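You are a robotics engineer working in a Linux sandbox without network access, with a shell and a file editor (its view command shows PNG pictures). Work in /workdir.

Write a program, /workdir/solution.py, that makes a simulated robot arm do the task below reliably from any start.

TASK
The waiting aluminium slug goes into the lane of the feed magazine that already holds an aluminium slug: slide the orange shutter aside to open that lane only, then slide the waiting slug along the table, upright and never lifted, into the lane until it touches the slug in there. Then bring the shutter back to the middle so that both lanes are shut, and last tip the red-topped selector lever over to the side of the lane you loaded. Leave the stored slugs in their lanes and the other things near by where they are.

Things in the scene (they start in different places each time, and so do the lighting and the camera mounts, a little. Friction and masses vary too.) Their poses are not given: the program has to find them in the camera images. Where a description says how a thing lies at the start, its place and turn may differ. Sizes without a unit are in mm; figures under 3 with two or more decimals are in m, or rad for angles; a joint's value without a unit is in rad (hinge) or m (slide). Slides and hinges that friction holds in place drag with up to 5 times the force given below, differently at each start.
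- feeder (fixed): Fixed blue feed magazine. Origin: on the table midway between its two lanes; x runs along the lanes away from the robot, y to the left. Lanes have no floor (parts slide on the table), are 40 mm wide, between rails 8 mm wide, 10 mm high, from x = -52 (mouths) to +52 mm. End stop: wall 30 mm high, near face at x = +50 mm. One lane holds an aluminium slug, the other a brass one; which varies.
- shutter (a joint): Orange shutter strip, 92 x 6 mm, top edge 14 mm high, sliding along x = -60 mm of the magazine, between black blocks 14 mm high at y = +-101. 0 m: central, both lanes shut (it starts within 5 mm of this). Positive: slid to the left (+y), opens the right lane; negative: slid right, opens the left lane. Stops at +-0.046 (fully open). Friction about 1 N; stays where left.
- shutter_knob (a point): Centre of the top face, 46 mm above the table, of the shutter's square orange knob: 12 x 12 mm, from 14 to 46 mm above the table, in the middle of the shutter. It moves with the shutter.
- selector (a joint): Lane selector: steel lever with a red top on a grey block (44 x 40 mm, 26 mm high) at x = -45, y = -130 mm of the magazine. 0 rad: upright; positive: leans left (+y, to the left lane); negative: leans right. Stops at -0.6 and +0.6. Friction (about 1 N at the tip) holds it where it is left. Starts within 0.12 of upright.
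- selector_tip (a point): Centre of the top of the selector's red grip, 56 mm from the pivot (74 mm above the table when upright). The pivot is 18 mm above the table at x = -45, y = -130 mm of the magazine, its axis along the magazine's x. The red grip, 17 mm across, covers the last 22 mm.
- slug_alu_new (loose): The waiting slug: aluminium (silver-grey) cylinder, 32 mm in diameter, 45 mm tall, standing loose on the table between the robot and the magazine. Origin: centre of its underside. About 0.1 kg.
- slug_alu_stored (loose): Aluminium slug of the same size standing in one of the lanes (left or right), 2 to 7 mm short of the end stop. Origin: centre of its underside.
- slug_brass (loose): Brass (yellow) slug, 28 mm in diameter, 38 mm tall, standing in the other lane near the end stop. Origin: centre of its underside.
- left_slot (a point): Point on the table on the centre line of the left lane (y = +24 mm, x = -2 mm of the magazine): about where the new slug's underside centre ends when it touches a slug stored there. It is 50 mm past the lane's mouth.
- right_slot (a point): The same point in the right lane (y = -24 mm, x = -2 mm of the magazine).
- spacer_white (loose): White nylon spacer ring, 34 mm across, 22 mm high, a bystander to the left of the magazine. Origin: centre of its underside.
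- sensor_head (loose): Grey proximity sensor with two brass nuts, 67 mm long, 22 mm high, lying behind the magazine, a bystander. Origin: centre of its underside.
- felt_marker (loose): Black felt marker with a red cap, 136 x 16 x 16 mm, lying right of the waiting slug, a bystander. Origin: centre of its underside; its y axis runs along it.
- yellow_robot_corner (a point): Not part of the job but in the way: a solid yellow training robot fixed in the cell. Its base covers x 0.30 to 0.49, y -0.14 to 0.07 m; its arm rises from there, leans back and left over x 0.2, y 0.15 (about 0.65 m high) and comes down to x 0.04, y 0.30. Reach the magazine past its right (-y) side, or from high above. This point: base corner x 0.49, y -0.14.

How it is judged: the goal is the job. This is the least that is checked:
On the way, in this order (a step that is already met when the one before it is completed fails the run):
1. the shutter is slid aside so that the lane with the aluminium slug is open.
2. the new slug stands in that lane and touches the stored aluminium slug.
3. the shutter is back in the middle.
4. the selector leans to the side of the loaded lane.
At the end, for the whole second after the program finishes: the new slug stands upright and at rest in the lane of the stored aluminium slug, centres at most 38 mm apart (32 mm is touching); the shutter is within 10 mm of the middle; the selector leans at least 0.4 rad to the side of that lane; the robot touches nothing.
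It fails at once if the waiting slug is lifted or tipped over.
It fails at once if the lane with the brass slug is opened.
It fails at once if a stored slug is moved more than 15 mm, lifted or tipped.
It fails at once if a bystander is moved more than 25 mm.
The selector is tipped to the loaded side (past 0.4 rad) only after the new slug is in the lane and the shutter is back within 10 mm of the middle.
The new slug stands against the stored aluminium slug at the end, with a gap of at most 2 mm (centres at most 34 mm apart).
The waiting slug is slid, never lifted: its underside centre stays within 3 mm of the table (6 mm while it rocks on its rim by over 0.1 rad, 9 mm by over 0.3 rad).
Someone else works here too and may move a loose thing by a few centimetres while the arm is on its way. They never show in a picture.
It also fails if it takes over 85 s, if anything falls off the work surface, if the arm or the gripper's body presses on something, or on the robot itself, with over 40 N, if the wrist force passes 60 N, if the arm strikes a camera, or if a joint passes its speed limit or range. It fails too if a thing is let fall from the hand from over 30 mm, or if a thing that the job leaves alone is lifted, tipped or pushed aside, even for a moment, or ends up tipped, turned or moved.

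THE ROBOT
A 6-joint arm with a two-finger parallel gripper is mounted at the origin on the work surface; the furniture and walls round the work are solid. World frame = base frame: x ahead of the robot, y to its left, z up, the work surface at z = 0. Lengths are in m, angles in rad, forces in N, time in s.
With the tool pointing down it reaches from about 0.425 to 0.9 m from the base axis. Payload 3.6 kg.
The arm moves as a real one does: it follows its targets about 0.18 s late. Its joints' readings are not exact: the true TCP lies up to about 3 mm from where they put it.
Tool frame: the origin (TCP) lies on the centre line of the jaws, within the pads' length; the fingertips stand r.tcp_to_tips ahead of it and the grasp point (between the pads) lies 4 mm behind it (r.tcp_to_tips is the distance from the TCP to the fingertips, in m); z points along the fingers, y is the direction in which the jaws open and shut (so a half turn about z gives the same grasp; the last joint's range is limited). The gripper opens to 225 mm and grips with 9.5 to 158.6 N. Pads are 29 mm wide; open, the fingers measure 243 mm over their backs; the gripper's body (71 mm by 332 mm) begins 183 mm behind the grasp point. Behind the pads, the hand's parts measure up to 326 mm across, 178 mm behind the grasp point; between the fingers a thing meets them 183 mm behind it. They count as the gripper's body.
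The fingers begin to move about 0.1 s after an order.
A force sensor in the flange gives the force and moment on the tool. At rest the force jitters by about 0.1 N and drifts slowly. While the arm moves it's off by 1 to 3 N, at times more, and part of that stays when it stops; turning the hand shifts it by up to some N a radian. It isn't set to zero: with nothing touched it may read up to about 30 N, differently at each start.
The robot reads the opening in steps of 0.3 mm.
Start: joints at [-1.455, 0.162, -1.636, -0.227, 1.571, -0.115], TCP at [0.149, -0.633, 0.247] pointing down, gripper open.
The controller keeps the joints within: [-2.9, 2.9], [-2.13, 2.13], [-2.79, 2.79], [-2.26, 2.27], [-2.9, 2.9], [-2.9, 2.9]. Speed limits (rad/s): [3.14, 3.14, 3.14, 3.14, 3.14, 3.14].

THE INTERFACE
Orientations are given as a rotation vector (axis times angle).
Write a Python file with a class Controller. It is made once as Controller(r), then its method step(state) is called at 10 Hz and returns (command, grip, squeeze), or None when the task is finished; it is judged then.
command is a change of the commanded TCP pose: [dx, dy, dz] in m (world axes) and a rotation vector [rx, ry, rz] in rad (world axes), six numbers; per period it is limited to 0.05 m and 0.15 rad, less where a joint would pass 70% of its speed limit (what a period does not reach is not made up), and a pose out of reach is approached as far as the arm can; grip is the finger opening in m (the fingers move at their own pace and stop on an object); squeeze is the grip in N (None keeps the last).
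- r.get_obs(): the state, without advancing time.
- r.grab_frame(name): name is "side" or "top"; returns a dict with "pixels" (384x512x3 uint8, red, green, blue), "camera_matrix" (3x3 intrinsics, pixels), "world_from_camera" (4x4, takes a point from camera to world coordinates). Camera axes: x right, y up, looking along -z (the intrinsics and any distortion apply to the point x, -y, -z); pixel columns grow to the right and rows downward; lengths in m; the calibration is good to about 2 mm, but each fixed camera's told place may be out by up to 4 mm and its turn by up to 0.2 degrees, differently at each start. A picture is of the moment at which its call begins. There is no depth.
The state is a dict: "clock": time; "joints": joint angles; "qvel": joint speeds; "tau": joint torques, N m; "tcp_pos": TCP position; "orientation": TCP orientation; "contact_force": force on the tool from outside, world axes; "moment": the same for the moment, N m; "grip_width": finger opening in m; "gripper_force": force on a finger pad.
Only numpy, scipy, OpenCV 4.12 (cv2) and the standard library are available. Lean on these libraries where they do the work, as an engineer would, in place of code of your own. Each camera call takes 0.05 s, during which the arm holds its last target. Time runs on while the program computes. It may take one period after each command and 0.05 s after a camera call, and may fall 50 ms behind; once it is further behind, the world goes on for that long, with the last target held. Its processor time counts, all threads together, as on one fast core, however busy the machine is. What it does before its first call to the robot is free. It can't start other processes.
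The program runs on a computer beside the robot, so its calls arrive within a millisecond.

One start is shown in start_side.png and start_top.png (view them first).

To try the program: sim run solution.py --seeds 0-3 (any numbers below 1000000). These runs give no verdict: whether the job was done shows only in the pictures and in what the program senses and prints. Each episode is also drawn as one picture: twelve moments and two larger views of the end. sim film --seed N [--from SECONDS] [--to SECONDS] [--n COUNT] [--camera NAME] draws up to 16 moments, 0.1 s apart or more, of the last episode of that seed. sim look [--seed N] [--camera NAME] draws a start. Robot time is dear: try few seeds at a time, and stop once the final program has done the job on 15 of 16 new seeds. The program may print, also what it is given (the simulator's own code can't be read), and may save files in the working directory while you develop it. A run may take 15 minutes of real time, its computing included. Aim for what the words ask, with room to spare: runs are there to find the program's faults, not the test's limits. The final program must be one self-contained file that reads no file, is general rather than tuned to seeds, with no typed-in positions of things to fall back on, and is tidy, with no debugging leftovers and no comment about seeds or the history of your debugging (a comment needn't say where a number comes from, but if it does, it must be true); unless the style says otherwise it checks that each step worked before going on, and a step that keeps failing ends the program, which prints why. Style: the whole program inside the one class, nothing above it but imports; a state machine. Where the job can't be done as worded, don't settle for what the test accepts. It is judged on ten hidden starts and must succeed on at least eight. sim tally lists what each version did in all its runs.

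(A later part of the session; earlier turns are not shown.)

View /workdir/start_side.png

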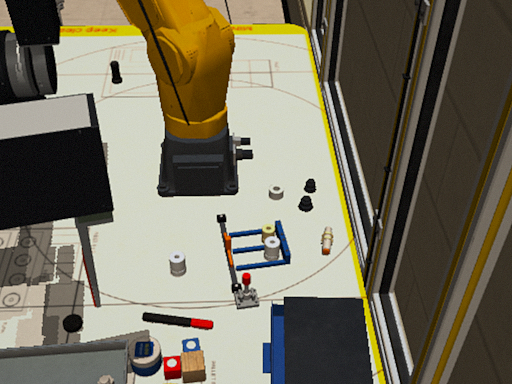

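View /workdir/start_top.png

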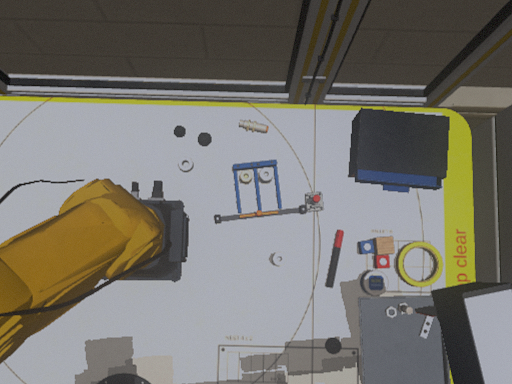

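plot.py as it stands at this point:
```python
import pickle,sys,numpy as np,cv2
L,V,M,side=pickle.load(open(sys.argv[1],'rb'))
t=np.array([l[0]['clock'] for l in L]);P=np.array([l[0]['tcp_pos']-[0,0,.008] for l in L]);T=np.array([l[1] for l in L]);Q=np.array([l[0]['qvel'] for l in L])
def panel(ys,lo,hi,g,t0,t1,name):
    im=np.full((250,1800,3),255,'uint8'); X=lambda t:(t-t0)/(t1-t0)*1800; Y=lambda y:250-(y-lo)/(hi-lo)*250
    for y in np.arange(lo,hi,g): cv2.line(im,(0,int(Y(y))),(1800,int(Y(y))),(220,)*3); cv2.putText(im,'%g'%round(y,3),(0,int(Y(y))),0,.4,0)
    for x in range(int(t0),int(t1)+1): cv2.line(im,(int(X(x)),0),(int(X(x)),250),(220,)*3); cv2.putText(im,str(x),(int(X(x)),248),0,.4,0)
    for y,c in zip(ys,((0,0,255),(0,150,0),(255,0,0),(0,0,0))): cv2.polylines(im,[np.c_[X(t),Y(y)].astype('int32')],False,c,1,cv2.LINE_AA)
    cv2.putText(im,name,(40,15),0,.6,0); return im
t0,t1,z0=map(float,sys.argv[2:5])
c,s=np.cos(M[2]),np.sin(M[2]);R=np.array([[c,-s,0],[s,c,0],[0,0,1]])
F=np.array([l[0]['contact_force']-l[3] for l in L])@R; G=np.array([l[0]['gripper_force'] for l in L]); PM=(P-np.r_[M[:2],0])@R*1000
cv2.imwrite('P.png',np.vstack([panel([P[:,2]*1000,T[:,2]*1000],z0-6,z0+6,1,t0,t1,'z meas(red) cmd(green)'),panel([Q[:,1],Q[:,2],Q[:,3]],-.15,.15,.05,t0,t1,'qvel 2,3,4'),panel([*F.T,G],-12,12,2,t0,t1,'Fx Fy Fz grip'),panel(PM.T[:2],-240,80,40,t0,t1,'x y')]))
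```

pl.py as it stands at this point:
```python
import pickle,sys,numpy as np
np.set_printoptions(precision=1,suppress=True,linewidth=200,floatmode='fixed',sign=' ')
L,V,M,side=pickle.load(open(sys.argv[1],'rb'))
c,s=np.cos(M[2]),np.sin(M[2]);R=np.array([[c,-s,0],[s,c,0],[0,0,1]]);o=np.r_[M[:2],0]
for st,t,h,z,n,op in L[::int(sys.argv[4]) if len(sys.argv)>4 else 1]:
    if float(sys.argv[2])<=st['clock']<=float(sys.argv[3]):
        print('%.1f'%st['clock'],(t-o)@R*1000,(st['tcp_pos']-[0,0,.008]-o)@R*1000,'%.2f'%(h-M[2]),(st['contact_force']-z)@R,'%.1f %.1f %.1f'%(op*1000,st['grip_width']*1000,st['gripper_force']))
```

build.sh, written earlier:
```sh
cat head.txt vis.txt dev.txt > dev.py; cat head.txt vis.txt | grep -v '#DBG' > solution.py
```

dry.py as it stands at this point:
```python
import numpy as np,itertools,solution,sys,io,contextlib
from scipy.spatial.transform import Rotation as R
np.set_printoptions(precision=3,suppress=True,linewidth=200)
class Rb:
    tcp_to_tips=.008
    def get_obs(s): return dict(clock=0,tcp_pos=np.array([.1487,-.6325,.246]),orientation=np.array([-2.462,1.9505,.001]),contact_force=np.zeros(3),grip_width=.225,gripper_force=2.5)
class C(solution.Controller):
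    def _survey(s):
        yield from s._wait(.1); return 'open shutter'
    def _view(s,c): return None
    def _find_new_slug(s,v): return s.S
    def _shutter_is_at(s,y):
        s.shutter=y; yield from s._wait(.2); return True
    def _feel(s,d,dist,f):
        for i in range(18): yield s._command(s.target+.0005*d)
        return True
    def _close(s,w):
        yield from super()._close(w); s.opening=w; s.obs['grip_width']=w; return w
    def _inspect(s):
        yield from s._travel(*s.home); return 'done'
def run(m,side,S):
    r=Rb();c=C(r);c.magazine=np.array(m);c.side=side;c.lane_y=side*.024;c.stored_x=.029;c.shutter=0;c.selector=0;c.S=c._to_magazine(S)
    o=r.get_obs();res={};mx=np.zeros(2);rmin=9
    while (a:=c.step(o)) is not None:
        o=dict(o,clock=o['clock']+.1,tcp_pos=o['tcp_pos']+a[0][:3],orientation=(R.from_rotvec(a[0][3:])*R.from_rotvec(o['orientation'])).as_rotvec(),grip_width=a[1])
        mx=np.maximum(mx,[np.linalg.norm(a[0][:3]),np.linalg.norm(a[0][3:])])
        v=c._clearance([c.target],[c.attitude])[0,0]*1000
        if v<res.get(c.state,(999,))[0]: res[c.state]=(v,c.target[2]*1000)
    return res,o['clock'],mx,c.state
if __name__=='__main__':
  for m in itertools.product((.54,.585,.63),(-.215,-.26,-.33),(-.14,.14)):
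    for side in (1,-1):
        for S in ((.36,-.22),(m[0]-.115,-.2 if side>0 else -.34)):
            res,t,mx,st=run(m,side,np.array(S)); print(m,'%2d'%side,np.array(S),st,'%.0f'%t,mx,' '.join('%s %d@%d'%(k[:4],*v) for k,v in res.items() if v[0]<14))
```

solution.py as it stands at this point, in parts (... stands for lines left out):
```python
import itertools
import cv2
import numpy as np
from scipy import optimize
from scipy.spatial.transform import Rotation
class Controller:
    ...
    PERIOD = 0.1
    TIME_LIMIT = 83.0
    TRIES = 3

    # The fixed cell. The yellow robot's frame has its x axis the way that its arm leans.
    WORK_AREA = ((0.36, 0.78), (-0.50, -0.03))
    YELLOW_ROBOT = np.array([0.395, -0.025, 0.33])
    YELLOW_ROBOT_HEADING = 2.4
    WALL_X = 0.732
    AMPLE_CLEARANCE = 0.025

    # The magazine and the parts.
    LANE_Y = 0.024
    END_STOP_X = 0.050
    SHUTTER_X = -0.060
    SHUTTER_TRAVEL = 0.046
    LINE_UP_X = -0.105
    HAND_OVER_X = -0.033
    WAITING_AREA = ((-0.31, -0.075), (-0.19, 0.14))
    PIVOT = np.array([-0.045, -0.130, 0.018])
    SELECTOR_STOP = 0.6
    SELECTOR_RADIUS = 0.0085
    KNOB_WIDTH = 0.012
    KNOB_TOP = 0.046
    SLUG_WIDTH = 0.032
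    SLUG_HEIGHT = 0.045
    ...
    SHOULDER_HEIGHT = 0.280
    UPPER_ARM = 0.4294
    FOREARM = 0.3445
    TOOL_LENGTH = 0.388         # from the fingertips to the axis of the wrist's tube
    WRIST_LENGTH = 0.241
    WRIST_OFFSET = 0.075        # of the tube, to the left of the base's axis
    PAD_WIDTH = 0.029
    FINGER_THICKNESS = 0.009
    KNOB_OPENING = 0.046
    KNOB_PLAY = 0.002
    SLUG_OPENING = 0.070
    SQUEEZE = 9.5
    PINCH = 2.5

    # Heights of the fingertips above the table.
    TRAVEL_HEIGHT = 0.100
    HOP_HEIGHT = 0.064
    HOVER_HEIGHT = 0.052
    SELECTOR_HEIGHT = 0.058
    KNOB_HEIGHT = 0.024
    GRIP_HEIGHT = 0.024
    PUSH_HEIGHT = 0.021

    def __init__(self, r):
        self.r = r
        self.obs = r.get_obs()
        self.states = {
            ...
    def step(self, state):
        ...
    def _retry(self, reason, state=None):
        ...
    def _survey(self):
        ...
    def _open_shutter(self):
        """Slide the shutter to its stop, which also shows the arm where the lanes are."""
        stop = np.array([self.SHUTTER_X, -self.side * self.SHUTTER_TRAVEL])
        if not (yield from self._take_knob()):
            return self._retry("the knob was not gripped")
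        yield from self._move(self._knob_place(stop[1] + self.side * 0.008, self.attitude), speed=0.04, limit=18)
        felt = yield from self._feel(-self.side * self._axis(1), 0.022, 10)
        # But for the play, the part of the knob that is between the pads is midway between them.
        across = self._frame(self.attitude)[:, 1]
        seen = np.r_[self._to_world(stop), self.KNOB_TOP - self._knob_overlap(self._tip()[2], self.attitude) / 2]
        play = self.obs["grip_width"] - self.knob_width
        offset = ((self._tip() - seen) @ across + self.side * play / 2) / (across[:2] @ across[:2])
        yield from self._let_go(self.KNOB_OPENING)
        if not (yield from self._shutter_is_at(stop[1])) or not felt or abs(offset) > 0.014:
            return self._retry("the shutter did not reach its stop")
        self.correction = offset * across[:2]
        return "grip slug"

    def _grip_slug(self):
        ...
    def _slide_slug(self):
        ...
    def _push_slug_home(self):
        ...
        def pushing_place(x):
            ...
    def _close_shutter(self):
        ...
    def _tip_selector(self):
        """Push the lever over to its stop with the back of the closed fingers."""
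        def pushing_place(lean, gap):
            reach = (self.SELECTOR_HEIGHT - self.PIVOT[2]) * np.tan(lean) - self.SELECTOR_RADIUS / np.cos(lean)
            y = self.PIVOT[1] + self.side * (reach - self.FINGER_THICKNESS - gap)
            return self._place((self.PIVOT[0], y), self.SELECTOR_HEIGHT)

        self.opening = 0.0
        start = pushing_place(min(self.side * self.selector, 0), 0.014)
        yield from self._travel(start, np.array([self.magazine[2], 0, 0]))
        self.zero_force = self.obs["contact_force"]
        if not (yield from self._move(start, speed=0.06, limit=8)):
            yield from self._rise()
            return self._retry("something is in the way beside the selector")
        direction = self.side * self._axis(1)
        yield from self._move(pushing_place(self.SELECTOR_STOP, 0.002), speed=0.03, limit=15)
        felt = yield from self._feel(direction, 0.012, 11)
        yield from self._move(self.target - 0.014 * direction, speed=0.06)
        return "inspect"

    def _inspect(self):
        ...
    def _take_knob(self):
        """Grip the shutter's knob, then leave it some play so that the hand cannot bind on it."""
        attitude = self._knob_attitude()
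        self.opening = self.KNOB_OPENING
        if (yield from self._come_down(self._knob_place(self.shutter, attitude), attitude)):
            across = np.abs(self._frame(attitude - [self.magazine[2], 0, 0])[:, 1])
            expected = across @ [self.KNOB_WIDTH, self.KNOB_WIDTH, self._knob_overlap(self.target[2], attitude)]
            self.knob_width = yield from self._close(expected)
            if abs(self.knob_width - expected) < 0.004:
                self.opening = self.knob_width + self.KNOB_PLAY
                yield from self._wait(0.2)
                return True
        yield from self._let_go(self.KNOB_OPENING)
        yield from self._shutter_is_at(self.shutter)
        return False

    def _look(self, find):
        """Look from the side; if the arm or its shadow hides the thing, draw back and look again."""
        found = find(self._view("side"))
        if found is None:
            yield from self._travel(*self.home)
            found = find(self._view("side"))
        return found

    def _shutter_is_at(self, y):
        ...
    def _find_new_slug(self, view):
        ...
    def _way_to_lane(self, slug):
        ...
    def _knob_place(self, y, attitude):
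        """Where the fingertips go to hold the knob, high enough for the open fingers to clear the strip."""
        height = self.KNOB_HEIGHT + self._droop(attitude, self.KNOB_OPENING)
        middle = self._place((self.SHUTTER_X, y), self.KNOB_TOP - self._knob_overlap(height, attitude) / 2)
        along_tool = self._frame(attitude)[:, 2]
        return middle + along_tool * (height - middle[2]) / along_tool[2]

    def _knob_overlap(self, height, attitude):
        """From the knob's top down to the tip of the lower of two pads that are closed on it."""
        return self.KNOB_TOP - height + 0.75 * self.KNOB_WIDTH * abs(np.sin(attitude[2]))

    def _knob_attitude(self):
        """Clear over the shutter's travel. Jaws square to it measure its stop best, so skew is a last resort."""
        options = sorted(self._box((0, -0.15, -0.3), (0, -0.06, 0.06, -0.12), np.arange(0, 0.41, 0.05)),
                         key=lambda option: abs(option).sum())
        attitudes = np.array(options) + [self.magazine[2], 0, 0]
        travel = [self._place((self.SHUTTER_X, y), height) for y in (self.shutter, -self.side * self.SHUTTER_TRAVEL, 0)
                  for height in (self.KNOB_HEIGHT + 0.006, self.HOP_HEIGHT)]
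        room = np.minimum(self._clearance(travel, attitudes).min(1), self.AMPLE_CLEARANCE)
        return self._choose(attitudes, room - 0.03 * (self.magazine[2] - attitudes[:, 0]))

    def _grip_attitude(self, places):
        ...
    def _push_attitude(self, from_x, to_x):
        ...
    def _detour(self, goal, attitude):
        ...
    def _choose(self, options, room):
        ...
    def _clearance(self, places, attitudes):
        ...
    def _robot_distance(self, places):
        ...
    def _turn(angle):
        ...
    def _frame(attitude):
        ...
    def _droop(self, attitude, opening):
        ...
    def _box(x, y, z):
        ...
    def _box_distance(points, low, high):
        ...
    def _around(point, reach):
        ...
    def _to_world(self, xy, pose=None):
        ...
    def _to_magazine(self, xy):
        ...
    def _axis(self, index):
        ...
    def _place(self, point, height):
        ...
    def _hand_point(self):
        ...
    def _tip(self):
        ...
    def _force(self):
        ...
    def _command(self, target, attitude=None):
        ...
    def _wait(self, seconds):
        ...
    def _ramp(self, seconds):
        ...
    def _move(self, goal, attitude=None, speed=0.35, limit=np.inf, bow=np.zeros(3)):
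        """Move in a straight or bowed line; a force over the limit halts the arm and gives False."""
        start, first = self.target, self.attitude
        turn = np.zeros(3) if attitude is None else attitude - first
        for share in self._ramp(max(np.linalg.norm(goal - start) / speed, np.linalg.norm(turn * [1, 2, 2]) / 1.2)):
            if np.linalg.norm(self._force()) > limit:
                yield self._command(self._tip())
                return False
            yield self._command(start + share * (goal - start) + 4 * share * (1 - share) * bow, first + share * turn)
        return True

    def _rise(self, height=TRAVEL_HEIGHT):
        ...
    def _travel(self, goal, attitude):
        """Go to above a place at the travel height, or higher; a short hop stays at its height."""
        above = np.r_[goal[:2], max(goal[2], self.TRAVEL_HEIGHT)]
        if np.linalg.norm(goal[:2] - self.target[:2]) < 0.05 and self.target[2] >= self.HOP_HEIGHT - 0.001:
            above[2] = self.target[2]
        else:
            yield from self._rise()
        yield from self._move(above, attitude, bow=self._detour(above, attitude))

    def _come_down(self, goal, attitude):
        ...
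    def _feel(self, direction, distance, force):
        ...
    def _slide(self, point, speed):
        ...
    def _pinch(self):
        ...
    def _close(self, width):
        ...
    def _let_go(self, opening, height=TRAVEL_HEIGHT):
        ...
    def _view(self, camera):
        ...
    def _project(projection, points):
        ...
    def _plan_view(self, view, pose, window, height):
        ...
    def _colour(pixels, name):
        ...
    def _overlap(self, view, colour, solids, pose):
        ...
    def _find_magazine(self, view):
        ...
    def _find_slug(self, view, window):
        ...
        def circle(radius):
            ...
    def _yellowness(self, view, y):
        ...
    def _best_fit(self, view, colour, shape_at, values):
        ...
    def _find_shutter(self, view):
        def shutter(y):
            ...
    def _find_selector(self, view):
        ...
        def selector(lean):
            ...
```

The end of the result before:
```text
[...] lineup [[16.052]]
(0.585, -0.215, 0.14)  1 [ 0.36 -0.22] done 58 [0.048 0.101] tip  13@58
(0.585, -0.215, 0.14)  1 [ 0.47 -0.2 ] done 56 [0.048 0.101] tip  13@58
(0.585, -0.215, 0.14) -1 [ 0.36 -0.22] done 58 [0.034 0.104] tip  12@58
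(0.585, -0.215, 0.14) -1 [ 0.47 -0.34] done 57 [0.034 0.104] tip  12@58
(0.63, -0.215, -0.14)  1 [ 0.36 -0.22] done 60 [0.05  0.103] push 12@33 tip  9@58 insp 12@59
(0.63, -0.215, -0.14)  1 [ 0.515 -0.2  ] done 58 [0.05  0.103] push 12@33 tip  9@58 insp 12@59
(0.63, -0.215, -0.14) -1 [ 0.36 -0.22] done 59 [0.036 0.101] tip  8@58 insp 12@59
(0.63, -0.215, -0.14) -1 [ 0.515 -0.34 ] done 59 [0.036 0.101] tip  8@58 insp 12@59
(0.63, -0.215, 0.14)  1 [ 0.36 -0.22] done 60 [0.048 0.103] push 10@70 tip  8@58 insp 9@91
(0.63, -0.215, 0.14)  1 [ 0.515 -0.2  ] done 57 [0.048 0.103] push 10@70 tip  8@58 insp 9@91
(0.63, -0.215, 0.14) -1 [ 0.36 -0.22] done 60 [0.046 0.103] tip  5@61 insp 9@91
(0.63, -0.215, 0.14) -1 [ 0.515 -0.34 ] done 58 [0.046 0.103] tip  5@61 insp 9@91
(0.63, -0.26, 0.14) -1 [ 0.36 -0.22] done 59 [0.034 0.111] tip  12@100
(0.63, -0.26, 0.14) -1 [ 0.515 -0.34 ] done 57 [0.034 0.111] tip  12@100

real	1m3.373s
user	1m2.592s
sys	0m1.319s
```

```bash
cd /workdir; python3 - <<'E'
h=open('head.txt').read()
def rep(a,b):
    global h
    assert h.count(a)==1,a
    h=h.replace(a,b)
rep('''        yield from self._travel(start, np.array([self.magazine[2], 0, 0]))
''','''        attitudes = [(self.magazine[2], 0, roll) for roll in np.arange(0, 0.26, 0.05)]
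        room = self._clearance([start, pushing_place(self.SELECTOR_STOP, 0)], attitudes).min(1)
        yield from self._travel(start, self._choose(attitudes, room))
''')
rep('''        for share in self._ramp(max(np.linalg.norm(goal - start) / speed, np''','''        length = np.linalg.norm(goal - start) + 3 * np.linalg.norm(bow)
        for share in self._ramp(max(length / speed, np''')
open('head.txt','w').write(h)
E
sh build.sh; python3 dry.py | awk '/@|fail|0.04/' ; sim run dev.py --seeds 12,6,0
```

```text
(0.63, -0.215, -0.14)  1 [ 0.36 -0.22] done 60 [0.034 0.103] push 12@33
(0.63, -0.215, -0.14)  1 [ 0.515 -0.2  ] done 58 [0.034 0.103] push 12@33
(0.63, -0.215, 0.14)  1 [ 0.36 -0.22] done 61 [0.035 0.103] push 10@70 clos 13@100
(0.63, -0.215, 0.14)  1 [ 0.515 -0.2  ] done 58 [0.035 0.103] push 10@70 clos 13@100
seed 12: ran (36.97 s, 0.27 s of it while the program computed)
  peaks (forces smoothed over 0.04 s; joint_speed as a share of its limit): {'wrist_N': 20.34, 'joint_speed': 0.18}
  printed:
    0.0 survey
    0.1 open shutter
    knob 0.012742 0.016018497591064496 [ 1.11022302e-16 -1.20000000e-01  4.00000000e-01]
    offset -0.0015403976938254292
    shutter -0.0009999999999999523
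    Trying again after state 'open shutter': the shutter did not reach its stop.
    knob 0.000554 0.016018497591064496 [ 0.   -0.12  0.4 ]
    shutter 0.04900000000000009
    Trying again after state 'open shutter': the knob was not gripped.
    knob 0.019113 0.016018497591064496 [-1.11022302e-16 -1.20000000e-01  4.00000000e-01]
    offset 0.0016803677000455626
    shutter 0.005000000000000053
    Stopped in state 'open shutter': the shutter did not reach its stop.
    35.5 failed
    log_6151.pkl [ 0.61511773 -0.22434953 -0.09036837]
seed 6: ran (66.15 s, 0.15 s of it while the program computed)
  peaks (forces smoothed over 0.04 s; joint_speed as a share of its limit): {'wrist_N': 12.89, 'joint_speed': 0.33}
  printed:
    0.0 survey
    0.1 open shutter
    knob 0.013019000000000001 0.016073870647397844 [ 2.77555756e-17 -6.00000000e-02  4.00000000e-01]
    offset -0.00016331043990586237
    shutter -0.04299999999999999
    slug [-0.18675  0.02975]
    15.5 grip slug
    24.3 slide slug
    handover [-0.06847228  0.02351521] [-1.72079633  0.36        0.        ]
    29.5 push slug home
    push True -0.0039206234738184825 [ 0.   -0.04  0.4 ]
    41.4 close shutter
    knob 0.013019000000000001 0.016073870647397844 [ 0.   -0.06  0.4 ]
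    shutter 0.0030000000000000512
    53.4 tip selector
    sel True 0.0043423817655231026
    61.7 inspect
    Done: left lane loaded, slugs' centres 33.0 mm apart, shutter at 0 mm, selector at 0.58 rad.
    64.7 done
    log_6225.pkl [ 0.62251871 -0.24256526 -0.03766257]
seed 0: ran (35.47 s, 0.27 s of it while the program computed)
  peaks (forces smoothed over 0.04 s; joint_speed as a share of its limit): {'wrist_N': 20.96, 'joint_speed': 0.16}
  printed:
    0.0 survey
    0.1 open shutter
    knob 0.013850000000000001 0.016111909471960093 [-5.55111512e-17  0.00000000e+00  3.50000000e-01]
    offset -0.0004195136259790389
    shutter 0.005000000000000053
    Trying again after state 'open shutter': the shutter did not reach its stop.
    knob 0.000554 0.016111909471960093 [0.   0.   0.35]
    shutter 0.04800000000000009
    Trying again after state 'open shutter': the knob was not gripped.
    knob 0.014127 0.016111909471960093 [-5.55111512e-17  0.00000000e+00  3.50000000e-01]
    offset -0.0003360156348187464
    shutter 0.007000000000000055
    Stopped in state 'open shutter': the shutter did not reach its stop.
    34.0 failed
    log_5690.pkl [ 0.56901411 -0.28533708 -0.13797834]
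seed 0 drawn, picture: /workdir/pics/film_29_0.png
seed 6 drawn, picture: /workdir/pics/film_29_6.png
seed 12 drawn, picture: /workdir/pics/film_29_12.png
3 run
```

```bash
cd /workdir; cat > an.py <<'E'
import pickle,sys,numpy as np
from scipy.spatial.transform import Rotation as R
np.set_printoptions(precision=1,suppress=True,linewidth=200)
for f in sys.argv[1:]:
    L,V,M,side=pickle.load(open(f,'rb'))
    tip=lambda s:s['tcp_pos']+R.from_rotvec(s['orientation']).apply([0,0,.008])
    ax=np.array([np.cos(M[2]),np.sin(M[2]),0]);ay=np.array([-ax[1],ax[0],0])
    S=[l for l in L if l[4]=='slide slug' and l[0]['gripper_force']>.3]
    if not S: continue
    z=np.array([tip(l[0])[2] for l in S])*1000;F=np.array([l[0]['contact_force']-l[3] for l in S])
    out=f'{f} rise {np.max(z-np.minimum.accumulate(z)):.2f} zmin {z.min():.1f} Fz>0.5: {(F[:,2]>.5).mean():.2f} Fzmax {F[:,2].max():.1f} Fxy {np.hypot(F[:,0],F[:,1]).max():.1f}'
    P=[l for l in L if l[4]=='push slug home']
    if P:
        fx=np.array([-(l[0]['contact_force']-l[3])@ax*(tip(l[0])[2]<.03) for l in P]);i=fx.argmax();j=i-10
        dF=P[i][0]['contact_force']-P[j][0]['contact_force'];dM=P[i][0]['moment']-P[j][0]['moment']
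        low=[k for k in range(j) if tip(P[k][0])[2]<.03]
        Fp=np.array([P[k][0]['contact_force']-P[k][3] for k in low])
        out+=f' | push {np.array([dF@ax,dF@ay,dF[2]])} M {np.array([dM@ax,dM@ay,dM[2]])*1000} before: {np.abs(Fp@ax).max():.1f} {np.abs(Fp@ay).max():.1f}'
    print(out)
E
python3 an.py log_6225.pkl log_5522.pkl; python3 plot.py log_6225.pkl 20 41 23; sim film --seed 6 --from 24 --to 41 --n 12
```

View /workdir/P.png

View /workdir/pics/film_29_6.png

```text
log_6225.pkl rise 0.04 zmin 22.5 Fz>0.5: 0.93 Fzmax 5.7 Fxy 3.0 | push [-8.9 -0.7  5.9] M [ 684.1 2714.5 1208.6] before: 0.9 0.7
log_5522.pkl rise 0.03 zmin 22.2 Fz>0.5: 0.95 Fzmax 5.9 Fxy 3.3 | push [-7.   1.2  5.5] M [ 359.6 2436.7   30.9] before: 1.1 1.6
picture: /workdir/pics/part_2_6.png
```

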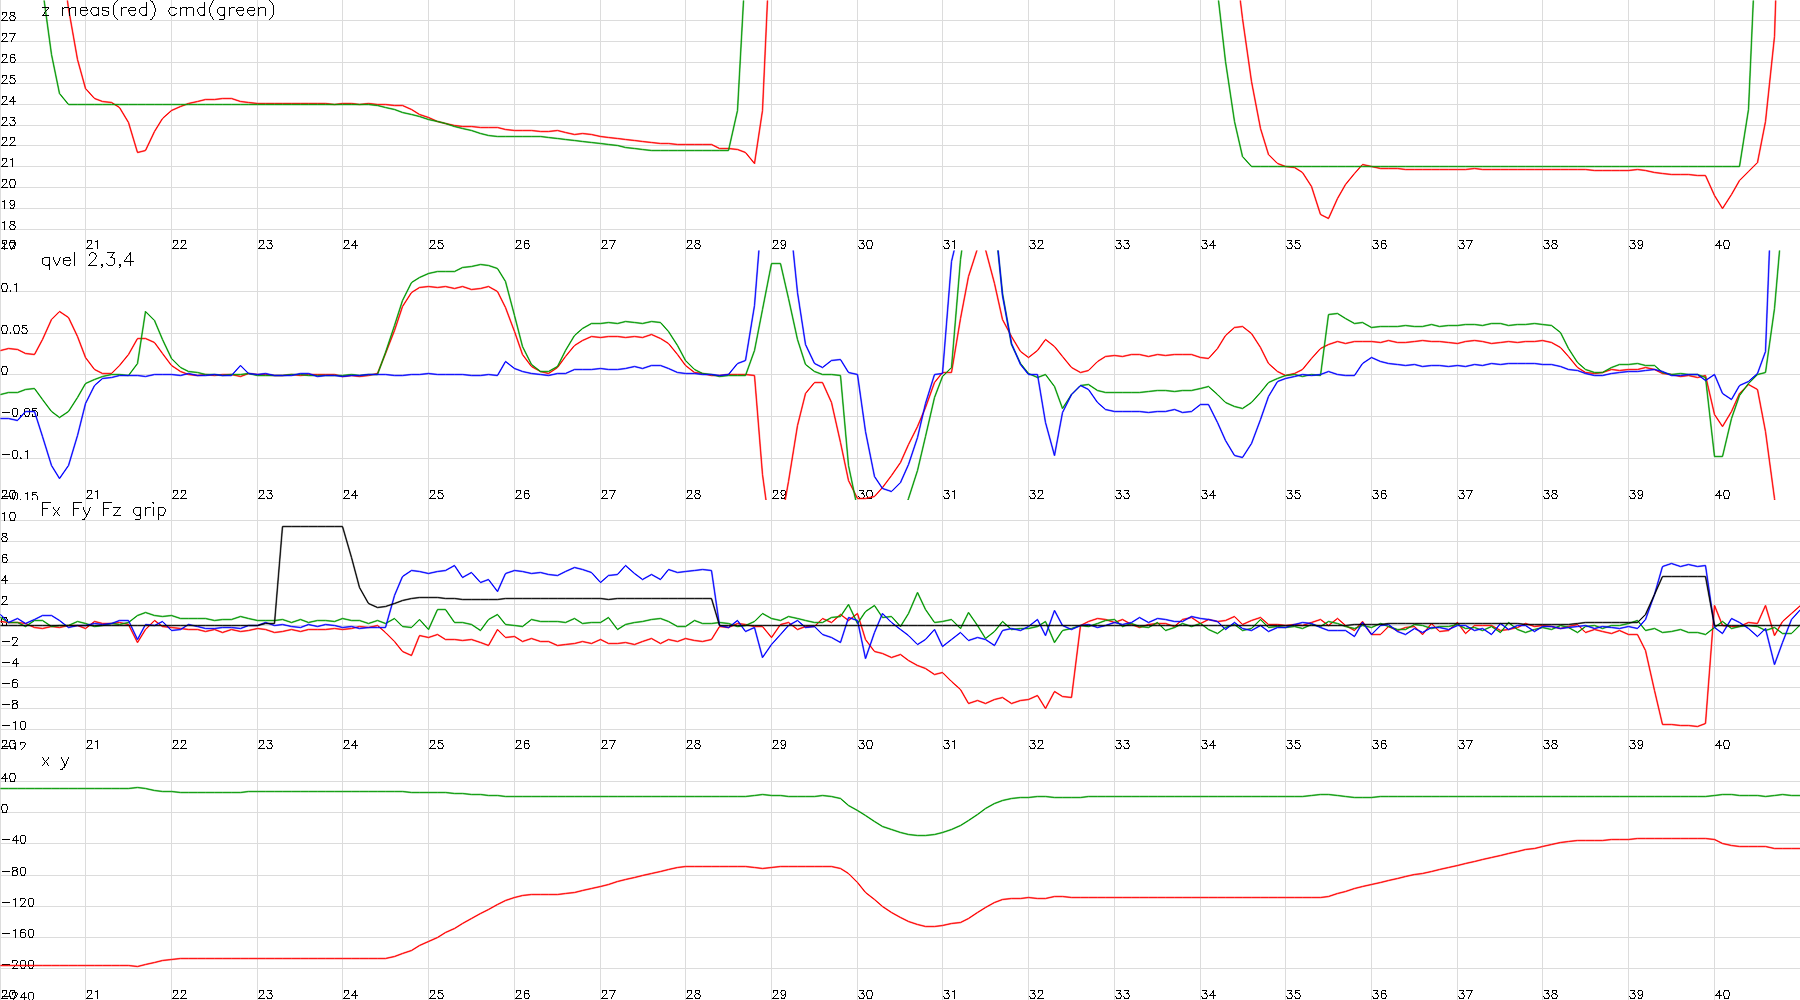

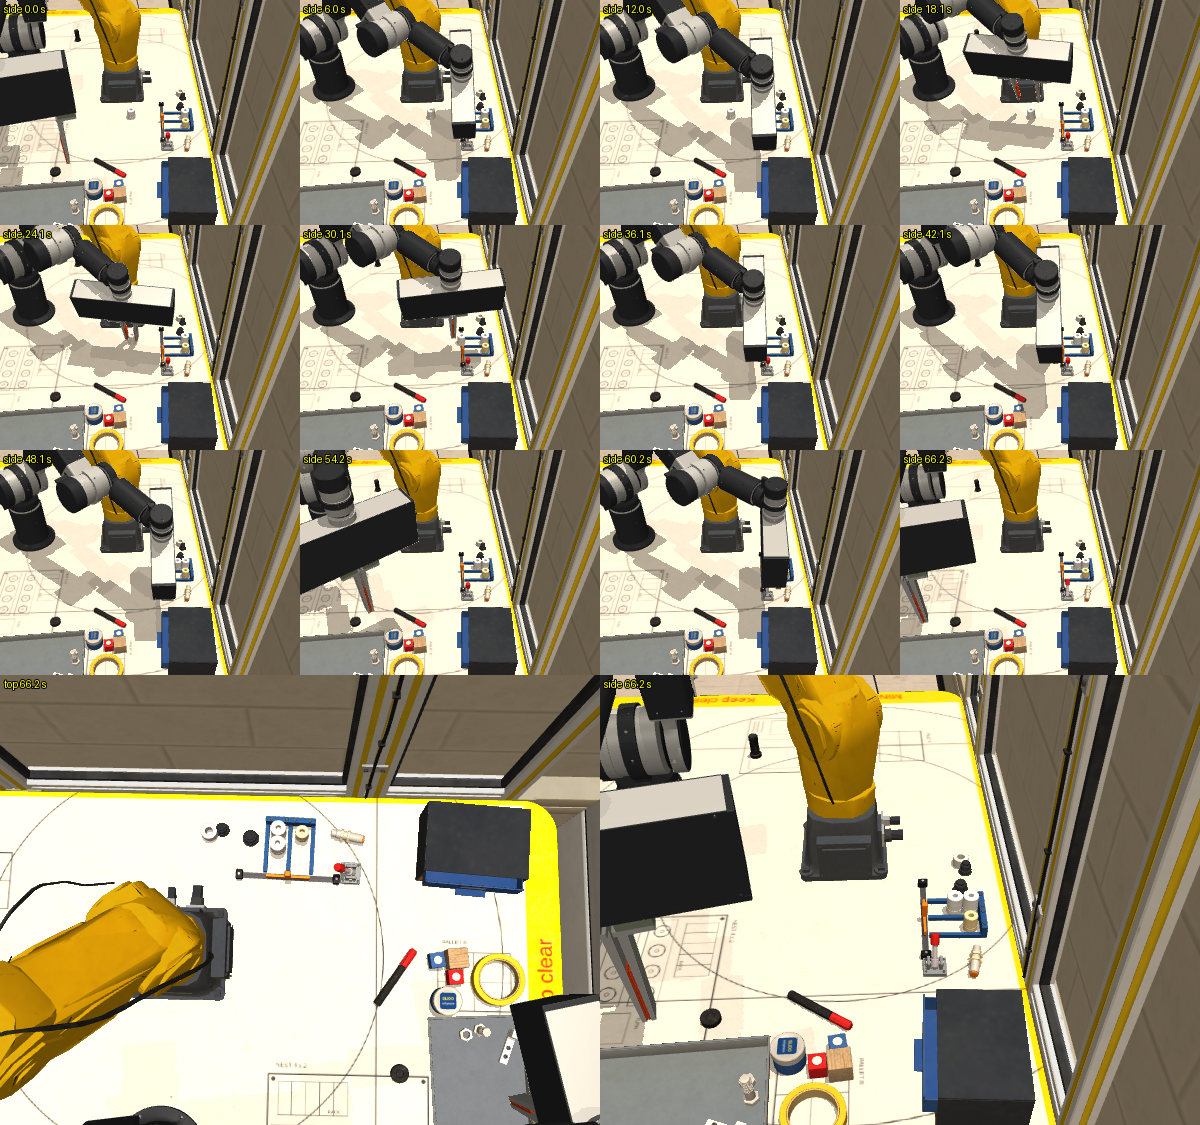

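```bash
cd /workdir; python3 - <<'E'
h=open('head.txt').read()
def rep(a,b):
    global h
    assert h.count(a)==1,a
    h=h.replace(a,b)
def between(a,b,new):
    global h
    i=h.index(a);j=h.index(b,i); h=h[:i]+new+h[j:]
rep("AMPLE_CLEARANCE = 0.025","AMPLE_CLEARANCE = 0.020")
rep("> 0.018]","> 0.015]")
rep("KNOB_OPENING = 0.046","KNOB_OPENING = 0.042")
rep("    KNOB_HEIGHT = 0.024\n","    KNOB_HEIGHT = 0.020\n")
rep("    TRAVEL_HEIGHT = 0.100\n","    LOOK_OUT_HEIGHT = 0.140\n    TRAVEL_HEIGHT = 0.100\n")
between("        # But for the play","        print('offset'",'''        offset = self._knob_offset(stop)
''')
rep('''        self.correction = offset * across[:2]
''','''        self.correction = offset
''')
rep("or abs(offset) > 0.014","or np.linalg.norm(offset) > 0.014")
between("            across = np.abs(self._frame(attitude - ","                self.opening = self.knob_width",'''            expected = self._knob_span() + (self.KNOB_TOP - self.target[2]) * np.sin(attitude[2])
            self.knob_width = yield from self._close(expected)
            print('knob',self.knob_width,expected,self.attitude-[self.magazine[2],0,0]) #DBG
            if abs(self.knob_width - expected) < 0.005:
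''')
between("    def _look(self","    def _find_new_slug",'''    def _knob_span(self):
        """The width of the knob's top face, measured the way the jaws close."""
        return self.KNOB_WIDTH * np.abs(self._frame(self.attitude - [self.magazine[2], 0, 0])[:2, 1]).sum()

    def _knob_offset(self, point):
        """With the knob pressed to its stop: from where it was seen to where it is felt, across the jaws."""
        across = self._frame(self.attitude)[:, 1]
        play = self.obs["grip_width"] - self.knob_width
        # The left pad, which leans over the knob if either does, measured it at its top edge.
        left_pad = self._tip() @ across + (self.knob_width + self.side * play) / 2
        left_edge = np.r_[self._to_world(point), self.KNOB_TOP] @ across + self._knob_span() / 2
        return (left_pad - left_edge) * across[:2] / (across[:2] @ across[:2])

    def _look(self, find, expected=lambda found: True):
        """Look from the side; in case the arm or its shadow was in the way, draw back for a second look."""
        found = find(self._view("side"))
        if found is None or not expected(found):
            yield from self._travel(*self.home)
            found = find(self._view("side"))
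        return found

    def _shutter_is_at(self, y):
        """Lift the hand upright out of the side camera's way and see where the shutter is."""
        def there(seen):
            return abs(seen - y) < 0.008

        look_out = self._place((self.SHUTTER_X / 2, -self.LANE_Y), self.LOOK_OUT_HEIGHT)
        attitudes = [(self.magazine[2] - skew, 0, 0) for skew in (0, 0.2, 0.4, 0.6)]
        yield from self._travel(look_out, self._choose(attitudes, self._clearance([look_out], attitudes)[:, 0]))
        seen = yield from self._look(self._find_shutter, there)
        print('shutter',seen) #DBG
        if seen is None:
            return False
        self.shutter = y if there(seen) else seen
        return there(seen)

''')
between("        height = self.KNOB_HEIGHT + self._droop","        along_tool = self._frame(attitude)[:, 2]",'''        height = self.KNOB_HEIGHT + max(self._droop(attitude, self.KNOB_OPENING), 0.005)
        middle = self._place((self.SHUTTER_X, y), (self.KNOB_TOP + height) / 2)
''')
between("    def _knob_overlap","    def _knob_attitude","")
rep("(self.KNOB_HEIGHT + 0.006, self.HOP_HEIGHT)","(self.KNOB_HEIGHT + 0.005, self.HOP_HEIGHT)")
rep('''            above[2] = self.target[2]
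''','''            above[2] = max(goal[2], self.target[2])
''')
open('head.txt','w').write(h)
d=open('dry.py').read()
d=d.replace('''    def _shutter_is_at(s,y):
        s.shutter=y; yield from s._wait(.2); return True
''','''    def _find_shutter(s,v): return -s.side*.046 if s.state=='open shutter' else 0
    def _knob_offset(s,p): return np.zeros(2)
''')
open('dry.py','w').write(d)
E
sh build.sh; python3 dry.py | awk '/@|fail|0.04/'; cat > gap.py <<'E'
import pickle,sys,numpy as np,cv2,solution,dry
from scipy import ndimage
for f in sys.argv[1:]:
    L,V,M,side=pickle.load(open(f,'rb'));c=solution.Controller(dry.Rb());c.magazine=M
    if V[-1][1]!='top': continue
    v=V[-1][2];y=side*.024
    a=c._find_slug(v,c._around((.032,y),.01));b=c._find_slug(v,c._around((0,y),.012))
    def bore(p):
        P,G=c._plan_view(v,M,c._around(p,.0095),.045);g=P.mean(-1);r=np.linalg.norm(G-p,axis=-1);w=np.clip(np.median(g[r>8])-g,0,None)*(r<8.5)
        return (G*w[...,None]).sum((0,1))/w.sum()
    print(f,'rim %.1f bore %.1f'%(np.linalg.norm(a-b)*1000,np.linalg.norm(bore(a)-bore(b))*1000),(a*1000).round(1),(b*1000).round(1))
E
python3 gap.py log_6225.pkl log_5522.pkl; rm log_*; sim run dev.py --seeds 12,1,11
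```

```text
(0.54, -0.215, 0.14) -1 [ 0.36 -0.22] done 58 [0.034 0.114] open 12@32 clos 13@100
(0.54, -0.215, 0.14) -1 [ 0.425 -0.34 ] done 58 [0.034 0.114] open 12@32 clos 13@100
(0.585, -0.215, 0.14)  1 [ 0.36 -0.22] done 59 [0.034 0.113] push 13@64
(0.63, -0.215, -0.14)  1 [ 0.36 -0.22] done 62 [0.034 0.108] push 12@33
(0.63, -0.215, -0.14)  1 [ 0.515 -0.2  ] done 59 [0.034 0.108] push 12@33
(0.63, -0.215, 0.14)  1 [ 0.36 -0.22] done 62 [0.035 0.11 ] push 10@70 clos 13@100
(0.63, -0.215, 0.14)  1 [ 0.515 -0.2  ] done 60 [0.035 0.11 ] push 10@70 clos 13@100
(0.63, -0.26, -0.14)  1 [ 0.36 -0.22] done 61 [0.035 0.108] open 12@140 grip 13@139 clos 12@140 tip  13@139
(0.63, -0.26, -0.14)  1 [ 0.515 -0.2  ] done 58 [0.035 0.108] open 12@140 grip 13@139 clos 12@140 tip  13@139
(0.63, -0.26, -0.14) -1 [ 0.36 -0.22] done 61 [0.034 0.115] open 12@140 clos 12@140
(0.63, -0.26, -0.14) -1 [ 0.515 -0.34 ] done 59 [0.034 0.115] open 12@140 grip 13@139 clos 12@140
(0.63, -0.26, 0.14)  1 [ 0.36 -0.22] done 61 [0.034 0.104] open 10@140 grip 11@139 clos 10@140 tip  10@139
(0.63, -0.26, 0.14)  1 [ 0.515 -0.2  ] done 59 [0.034 0.101] open 10@140 grip 10@139 clos 10@140 tip  10@139
(0.63, -0.26, 0.14) -1 [ 0.36 -0.22] done 61 [0.034 0.107] open 10@140 grip 11@139 clos 10@140 tip  10@139
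(0.63, -0.26, 0.14) -1 [ 0.515 -0.34 ] done 59 [0.034 0.109] open 10@140 grip 11@139 clos 10@140 tip  10@139
(0.63, -0.33, -0.14)  1 [ 0.36 -0.22] done 61 [0.034 0.114] open 13@140 grip 13@139 clos 13@140
(0.63, -0.33, -0.14)  1 [ 0.515 -0.2  ] done 60 [0.034 0.108] open 13@140 grip 13@139 clos 13@140
(0.63, -0.33, -0.14) -1 [ 0.36 -0.22] done 61 [0.034 0.113] open 13@140 grip 13@139 clos 13@140
(0.63, -0.33, -0.14) -1 [ 0.515 -0.34 ] done 58 [0.034 0.113] open 13@140 grip 13@139 clos 13@140
(0.63, -0.33, 0.14)  1 [ 0.36 -0.22] done 61 [0.034 0.114] open 12@140 grip 13@139 clos 12@140 tip  13@139
(0.63, -0.33, 0.14)  1 [ 0.515 -0.2  ] done 61 [0.034 0.105] open 12@140 grip 12@139 clos 12@140 tip  13@139
(0.63, -0.33, 0.14) -1 [ 0.36 -0.22] done 62 [0.034 0.112] open 12@140 grip 13@139 clos 12@140 tip  13@139
(0.63, -0.33, 0.14) -1 [ 0.515 -0.34 ] done 58 [0.034 0.112] open 12@140 grip 13@139 clos 12@140 tip  13@139
log_6225.pkl rim 33.0 bore nan [33.  24.8] [ 0.  24.2]
log_5522.pkl rim 33.0 bore nan [33.2 24.8] [ 0.2 24. ]
seed 12: ran (63.09 s, 0.19 s of it while the program computed)
  peaks (forces smoothed over 0.04 s; joint_speed as a share of its limit): {'wrist_N': 21.18, 'joint_speed': 0.37}
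  printed:
    0.0 survey
    0.1 open shutter
    knob 0.014958 0.016544380532418072 [ 1.11022302e-16 -1.20000000e-01  4.00000000e-01]
    offset [-0.00011346 -0.00284929]
    shutter 0.04700000000000009
    slug [-0.16425 -0.139  ]
    14.2 grip slug
    23.0 slide slug
    handover [-0.07302303 -0.0243118 ] [-1.57079633  0.2         0.        ]
    28.8 push slug home
    push True 0.0012625551499967635 [ 0.   -0.04  0.32]
    41.7 close shutter
    knob 0.014681000000000001 0.016544380532418072 [ 0.   -0.12  0.4 ]
    shutter 4.85722573273506e-17
    51.9 tip selector
    sel True 0.0009983710713788172
    58.6 inspect
    Done: right lane loaded, slugs' centres 33.3 mm apart, shutter at -1 mm, selector at -0.62 rad.
    61.6 done
    log_6151.pkl [ 0.61511773 -0.22434953 -0.09036837]
seed 1: ran (62.41 s, 0.21 s of it while the program computed)
  peaks (forces smoothed over 0.04 s; joint_speed as a share of its limit): {'wrist_N': 27.15, 'joint_speed': 0.38}
  printed:
    0.0 survey
    0.1 open shutter
    knob 0.014958 0.016544380532418072 [-8.32667268e-17 -1.20000000e-01  4.00000000e-01]
    offset [ 0.00061382 -0.00336339]
    shutter 0.04800000000000009
    slug [-0.16075 -0.093  ]
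    13.8 grip slug
    22.6 slide slug
    handover [-0.08889072 -0.02455778] [-1.57079633  0.2         0.        ]
    27.2 push slug home
    push True -0.0020749985523062474 [ 0.   -0.04  0.32]
    40.4 close shutter
    knob 0.014958 0.016544380532418072 [ 0.   -0.12  0.4 ]
    shutter 4.85722573273506e-17
    50.8 tip selector
    sel True 0.0006091714577885388
    57.9 inspect
    Done: right lane loaded, slugs' centres 33.0 mm apart, shutter at -1 mm, selector at -0.64 rad.
    61.0 done
    log_6213.pkl [ 0.62133741 -0.23920889  0.1299433 ]
seed 11: ran (64.07 s, 0.17 s of it while the program computed)
  peaks (forces smoothed over 0.04 s; joint_speed as a share of its limit): {'wrist_N': 36.07, 'joint_speed': 0.4}
  printed:
    0.0 survey
    0.1 open shutter
    knob 0.013850000000000001 0.015003453717178095 [-1.11022302e-16  0.00000000e+00  1.50000000e-01]
    offset [-0.00013505 -0.0010438 ]
    shutter -0.04499999999999999
    slug [-0.2465 -0.0075]
    14.0 grip slug
    22.5 slide slug
    handover [-0.0727035   0.02380203] [-1.57079633  0.12        0.        ]
    28.6 push slug home
    push True 0.00032876255607380486 [ 0.   -0.04  0.24]
    41.7 close shutter
    knob 0.013850000000000001 0.015003453717178093 [0.   0.   0.15]
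    shutter 4.85722573273506e-17
    51.7 tip selector
    sel True 0.004663883937493727
    59.7 inspect
    Done: left lane loaded, slugs' centres 33.0 mm apart, shutter at -1 mm, selector at 0.60 rad.
    62.6 done
    log_6083.pkl [ 0.60832475 -0.31401756 -0.12867065]
seed 1 drawn, picture: /workdir/pics/film_32_1.png
seed 11 drawn, picture: /workdir/pics/film_32_11.png
seed 12 drawn, picture: /workdir/pics/film_32_12.png
3 run
numpy/_core/fromnumeric.py:3860: RuntimeWarning: Mean of empty slice.
  return _methods._mean(a, axis=axis, dtype=dtype,
numpy/_core/_methods.py:144: RuntimeWarning: invalid value encountered in divide
  ret = ret.dtype.type(ret / rcount)
```

```bash
cd /workdir; sed -i 's/r>8\])/r>.008])/; s/r<8.5/r<.0085/' gap.py; python3 gap.py log_*; python3 an.py log_*; cat > pk.py <<'E'
import pickle,sys,numpy as np
for f in sys.argv[1:]:
    L,V,M,side=pickle.load(open(f,'rb'));r={}
    for l in L:
        n=np.linalg.norm(l[0]['contact_force']-l[3])
        if n>r.get(l[4],(0,))[0] and l[0]['tcp_pos'][2]<.075: r[l[4]]=(n,l[0]['clock'])
    print(f,' '.join('%s %.0f@%.1f'%(k[:5],*v) for k,v in r.items()))
E
python3 pk.py log_*; python3 pl.py log_6083.pkl 53 59.5
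```

```text
log_6083.pkl rim 33.0 bore 31.9 [34.  25.2] [ 1.  26.8]
log_6151.pkl rim 33.3 bore 32.0 [ 33.5 -23.2] [  0.2 -22. ]
log_6213.pkl rim 33.0 bore 31.7 [ 33.  -26.3] [  0.2 -22.3]
log_6083.pkl rise 0.07 zmin 21.7 Fz>0.5: 0.92 Fzmax 5.9 Fxy 2.9 | push [-36.3   1.8  22.3] M [ 2502.7 10821.1  3041.4] before: 1.6 1.3
log_6151.pkl rise 1.38 zmin 22.5 Fz>0.5: 0.43 Fzmax 5.6 Fxy 2.1 | push [-6.7 -0.8  3. ] M [ 179.5 2255.8  799.7] before: 1.4 0.8
log_6213.pkl rise 1.18 zmin 24.4 Fz>0.5: 0.71 Fzmax 3.9 Fxy 2.1 | push [-21.2   1.5  15.3] M [2497.8 6729.9 2537.8] before: 1.8 1.0
log_6083.pkl open  14@11.4 grip  4@17.1 slide 6@24.8 push  45@39.6 close 23@46.7 tip s 12@58.6 inspe 3@60.0
log_6151.pkl open  16@11.3 grip  3@17.3 slide 6@26.1 push  8@39.5 close 7@47.8 tip s 14@57.7 inspe 3@58.9
log_6213.pkl open  16@11.0 grip  7@16.9 slide 4@26.0 push  27@38.6 close 6@45.8 tip s 13@57.3 inspe 3@58.2
53.0 [ -45.0 -162.6  100.0] [ -66.9 -149.3  106.8] 0.00 [-0.0  0.7  0.4] 0.0 0.6 0.0
53.1 [ -45.0 -162.6  100.0] [ -56.4 -158.1  104.0] 0.00 [ 0.3 -0.2 -1.1] 0.0 0.6 0.0
53.2 [ -45.0 -162.6  100.0] [ -50.5 -163.0  102.1] 0.00 [ 0.1 -0.0 -0.3] 0.0 0.6 0.0
53.3 [ -45.0 -162.6  100.0] [ -47.8 -164.8  101.3] 0.00 [-0.4  0.6  0.1] 0.0 0.6 0.0
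53.4 [ -45.0 -162.6   99.2] [ -46.4 -164.6  101.0] 0.00 [ 0.0  0.0  0.0] 0.0 0.6 0.0
53.5 [ -45.0 -162.6   96.2] [ -45.7 -164.1  100.9] 0.00 [-0.3 -0.2  0.2] 0.0 0.6 0.0
53.6 [ -45.0 -162.6   91.0] [ -45.3 -163.4  100.1] 0.00 [ 0.2  0.1  0.6] 0.0 0.6 0.0
53.7 [ -45.0 -162.6   85.0] [ -45.5 -162.8   98.3] 0.00 [-0.4  0.0 -0.1] 0.0 0.6 0.0
53.8 [ -45.0 -162.6   79.0] [ -43.4 -164.3   96.7] 0.00 [ 0.5 -0.3  2.4] 0.0 0.6 0.0
53.9 [ -45.0 -162.6   73.0] [ -43.2 -164.4   91.6] 0.00 [ 0.8  0.0  0.7] 0.0 0.6 0.0
54.0 [ -45.0 -162.6   67.0] [ -44.0 -163.7   84.7] 0.00 [ 0.3  0.4 -0.1] 0.0 0.6 0.0
54.1 [ -45.0 -162.6   61.8] [ -44.5 -163.3   78.1] 0.00 [ 0.4 -1.0  0.7] 0.0 0.6 0.0
54.2 [ -45.0 -162.6   58.8] [ -44.7 -163.1   71.8] 0.00 [-0.1  0.1 -0.3] 0.0 0.6 0.0
54.3 [ -45.0 -162.6   58.0] [ -44.9 -162.9   66.2] 0.00 [-0.3  0.1 -0.7] 0.0 0.6 0.0
54.4 [ -45.0 -162.6   58.0] [ -45.0 -162.8   62.0] 0.00 [-0.1  0.6 -0.7] 0.0 0.6 0.0
54.5 [ -45.0 -162.6   58.0] [ -45.1 -162.8   59.7] 0.00 [ 0.6  0.2  0.1] 0.0 0.6 0.0
54.6 [ -45.0 -162.6   58.0] [ -44.9 -162.9   59.0] 0.00 [ 0.1 -0.2  0.2] 0.0 0.6 0.0
54.7 [ -45.0 -162.2   58.0] [ -44.9 -162.9   58.8] 0.00 [ 0.3 -0.3  0.4] 0.0 0.6 0.0
54.8 [ -45.0 -160.7   58.0] [ -44.9 -162.9   58.7] 0.00 [ 0.3 -0.0  0.5] 0.0 0.6 0.0
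54.9 [ -45.0 -158.2   58.0] [ -45.1 -162.8   58.5] 0.00 [ 0.1 -1.5  0.3] 0.0 0.6 0.0
55.0 [ -45.0 -155.3   58.0] [ -45.2 -161.6   57.8] 0.00 [ 0.7 -0.4  0.1] 0.0 0.6 0.0
55.1 [ -45.0 -152.4   58.0] [ -45.5 -159.5   56.4] 0.00 [ 0.4 -0.9  0.2] 0.0 0.6 0.0
55.2 [ -45.0 -149.5   58.0] [ -45.9 -156.6   54.6] 0.00 [ 1.3 -0.5 -0.8] 0.0 0.6 0.0
55.3 [ -45.0 -146.7   58.0] [ -46.0 -153.8   54.6] 0.00 [ 0.2  0.4 -0.5] 0.0 0.6 0.0
55.4 [ -45.0 -143.8   58.0] [ -45.5 -151.3   56.0] 0.00 [ 0.5 -0.8  0.1] 0.0 0.6 0.0
55.5 [ -45.0 -140.9   58.0] [ -45.3 -148.6   57.1] 0.00 [ 0.1 -0.5 -0.1] 0.0 0.6 0.1
55.6 [ -45.0 -138.0   58.0] [ -45.1 -145.9   57.8] 0.00 [ 0.3 -1.3 -0.8] 0.0 0.6 0.5
55.7 [ -45.0 -135.1   58.0] [ -45.1 -143.1   58.1] 0.00 [ 0.6 -2.0 -0.8] 0.0 0.6 0.6
55.8 [ -45.0 -132.2   58.0] [ -45.1 -140.3   58.4] 0.00 [ 0.5 -0.8 -0.4] 0.0 0.6 0.6
55.9 [ -45.0 -129.3   58.0] [ -45.1 -137.4   58.5] 0.00 [-0.0 -2.1 -1.1] 0.0 0.6 0.5
56.0 [ -45.0 -126.8   58.0] [ -45.0 -134.5   58.6] 0.00 [-0.1 -1.9 -0.8] 0.0 0.6 0.5
56.1 [ -45.0 -125.4   58.0] [ -45.0 -131.6   58.6] 0.00 [ 1.0 -1.4 -0.4] 0.0 0.6 0.5
56.2 [ -45.0 -125.0   58.0] [ -44.9 -129.0   58.6] 0.00 [ 0.5 -1.8 -0.4] 0.0 0.6 0.5
56.3 [ -45.0 -125.0   58.0] [ -44.9 -127.0   58.6] 0.00 [ 0.5 -1.1 -0.4] 0.0 0.6 0.4
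56.4 [ -45.0 -125.0   58.0] [ -45.0 -126.0   58.6] 0.00 [ 0.2 -1.5 -0.3] 0.0 0.6 0.4
56.5 [ -45.0 -125.0   58.0] [ -45.0 -125.5   58.5] 0.00 [ 0.4 -1.4 -0.5] 0.0 0.6 0.4
56.6 [ -45.0 -124.5   58.0] [ -45.0 -125.4   58.6] 0.00 [ 0.6 -1.8 -0.4] 0.0 0.6 0.4
56.7 [ -45.0 -124.0   58.0] [ -45.0 -125.3   58.5] 0.00 [ 0.7 -1.8 -0.2] 0.0 0.6 0.4
56.8 [ -45.0 -123.5   58.0] [ -45.0 -125.1   58.5] 0.00 [ 0.6 -1.6 -0.1] 0.0 0.6 0.4
56.9 [ -45.0 -123.0   58.0] [ -45.0 -124.6   58.5] 0.00 [ 0.3 -1.7 -0.4] 0.0 0.6 0.4
57.0 [ -45.0 -122.5   58.0] [ -45.0 -124.1   58.5] 0.00 [ 0.2 -1.5 -0.0] 0.0 0.6 0.4
57.1 [ -45.0 -122.0   58.0] [ -45.0 -123.7   58.5] 0.00 [ 0.3 -1.6 -0.1] 0.0 0.6 0.4
57.2 [ -45.0 -121.5   58.0] [ -45.0 -123.2   58.5] 0.00 [ 0.5 -1.9 -0.4] 0.0 0.6 0.4
57.3 [ -45.0 -121.0   58.0] [ -45.0 -122.7   58.5] 0.00 [ 0.6 -1.6 -0.1] 0.0 0.6 0.4
57.4 [ -45.0 -120.5   58.0] [ -45.0 -122.2   58.6] 0.00 [ 0.2 -1.3 -0.3] 0.0 0.6 0.4
57.5 [ -45.0 -120.0   58.0] [ -45.0 -121.6   58.5] 0.00 [ 0.2 -1.4 -0.0] 0.0 0.6 0.4
57.6 [ -45.0 -119.5   58.0] [ -45.0 -121.1   58.5] 0.00 [ 0.3 -1.4 -0.3] 0.0 0.6 0.4
57.7 [ -45.0 -119.0   58.0] [ -45.0 -120.7   58.5] 0.00 [ 0.0 -1.2 -0.4] 0.0 0.6 0.4
57.8 [ -45.0 -118.5   58.0] [ -45.0 -120.1   58.5] 0.00 [-0.1 -1.3 -0.5] 0.0 0.6 0.4
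57.9 [ -45.0 -118.0   58.0] [ -45.0 -119.7   58.5] 0.00 [ 0.5 -2.2 -0.7] 0.0 0.6 0.8
58.0 [ -45.0 -117.5   58.0] [ -45.0 -119.4   58.7] 0.00 [ 0.4 -4.1 -1.1] 0.0 0.6 1.5
58.1 [ -45.0 -117.0   58.0] [ -45.0 -119.1   58.7] 0.00 [-0.0 -6.1 -1.0] 0.0 0.6 2.3
58.2 [ -45.0 -116.5   58.0] [ -44.9 -118.9   58.8] 0.00 [-0.1 -8.1 -1.2] 0.0 0.6 3.0
58.3 [ -45.0 -116.0   58.0] [ -44.9 -118.8   59.0] 0.00 [ 0.5 -8.8 -1.5] 0.0 0.6 3.3
58.4 [ -45.0 -115.5   58.0] [ -45.0 -118.6   59.1] 0.00 [  0.6 -10.1  -1.5] 0.0 0.6 3.7
58.5 [ -45.0 -116.0   58.0] [ -45.0 -118.4   59.2] 0.00 [  0.9 -11.4  -1.7] 0.0 0.6 4.1
58.6 [ -45.0 -116.0   58.0] [ -45.0 -118.3   59.4] 0.00 [  1.2 -12.2  -1.9] 0.0 0.6 4.4
58.7 [ -45.0 -116.0   58.0] [ -45.0 -118.3   59.4] 0.00 [  1.2 -12.2  -1.8] 0.0 0.6 4.4
58.8 [ -45.0 -116.6   58.0] [ -45.0 -118.3   59.4] 0.00 [  1.2 -11.9  -1.7] 0.0 0.6 4.4
58.9 [ -45.0 -119.0   58.0] [ -45.0 -118.3   59.4] 0.00 [  1.0 -12.1  -1.8] 0.0 0.6 4.4
59.0 [ -45.0 -123.0   58.0] [ -45.1 -118.3   59.4] 0.00 [  1.3 -12.2  -1.8] 0.0 0.6 4.4
59.1 [ -45.0 -127.0   58.0] [ -45.0 -118.3   59.4] 0.00 [  1.5 -12.1  -1.8] 0.0 0.6 4.4
59.2 [ -45.0 -129.3   58.0] [ -45.2 -118.6   59.4] 0.00 [ 1.3 -5.6 -1.4] 0.0 0.6 2.5
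59.3 [ -45.0 -130.0   58.0] [ -44.4 -121.4   60.8] 0.00 [ 0.8  0.4  0.9] 0.0 0.6 0.0
59.4 [ -45.0 -130.0   58.0] [ -44.1 -125.1   60.9] 0.00 [ 0.2  0.1  0.2] 0.0 0.6 0.0
```

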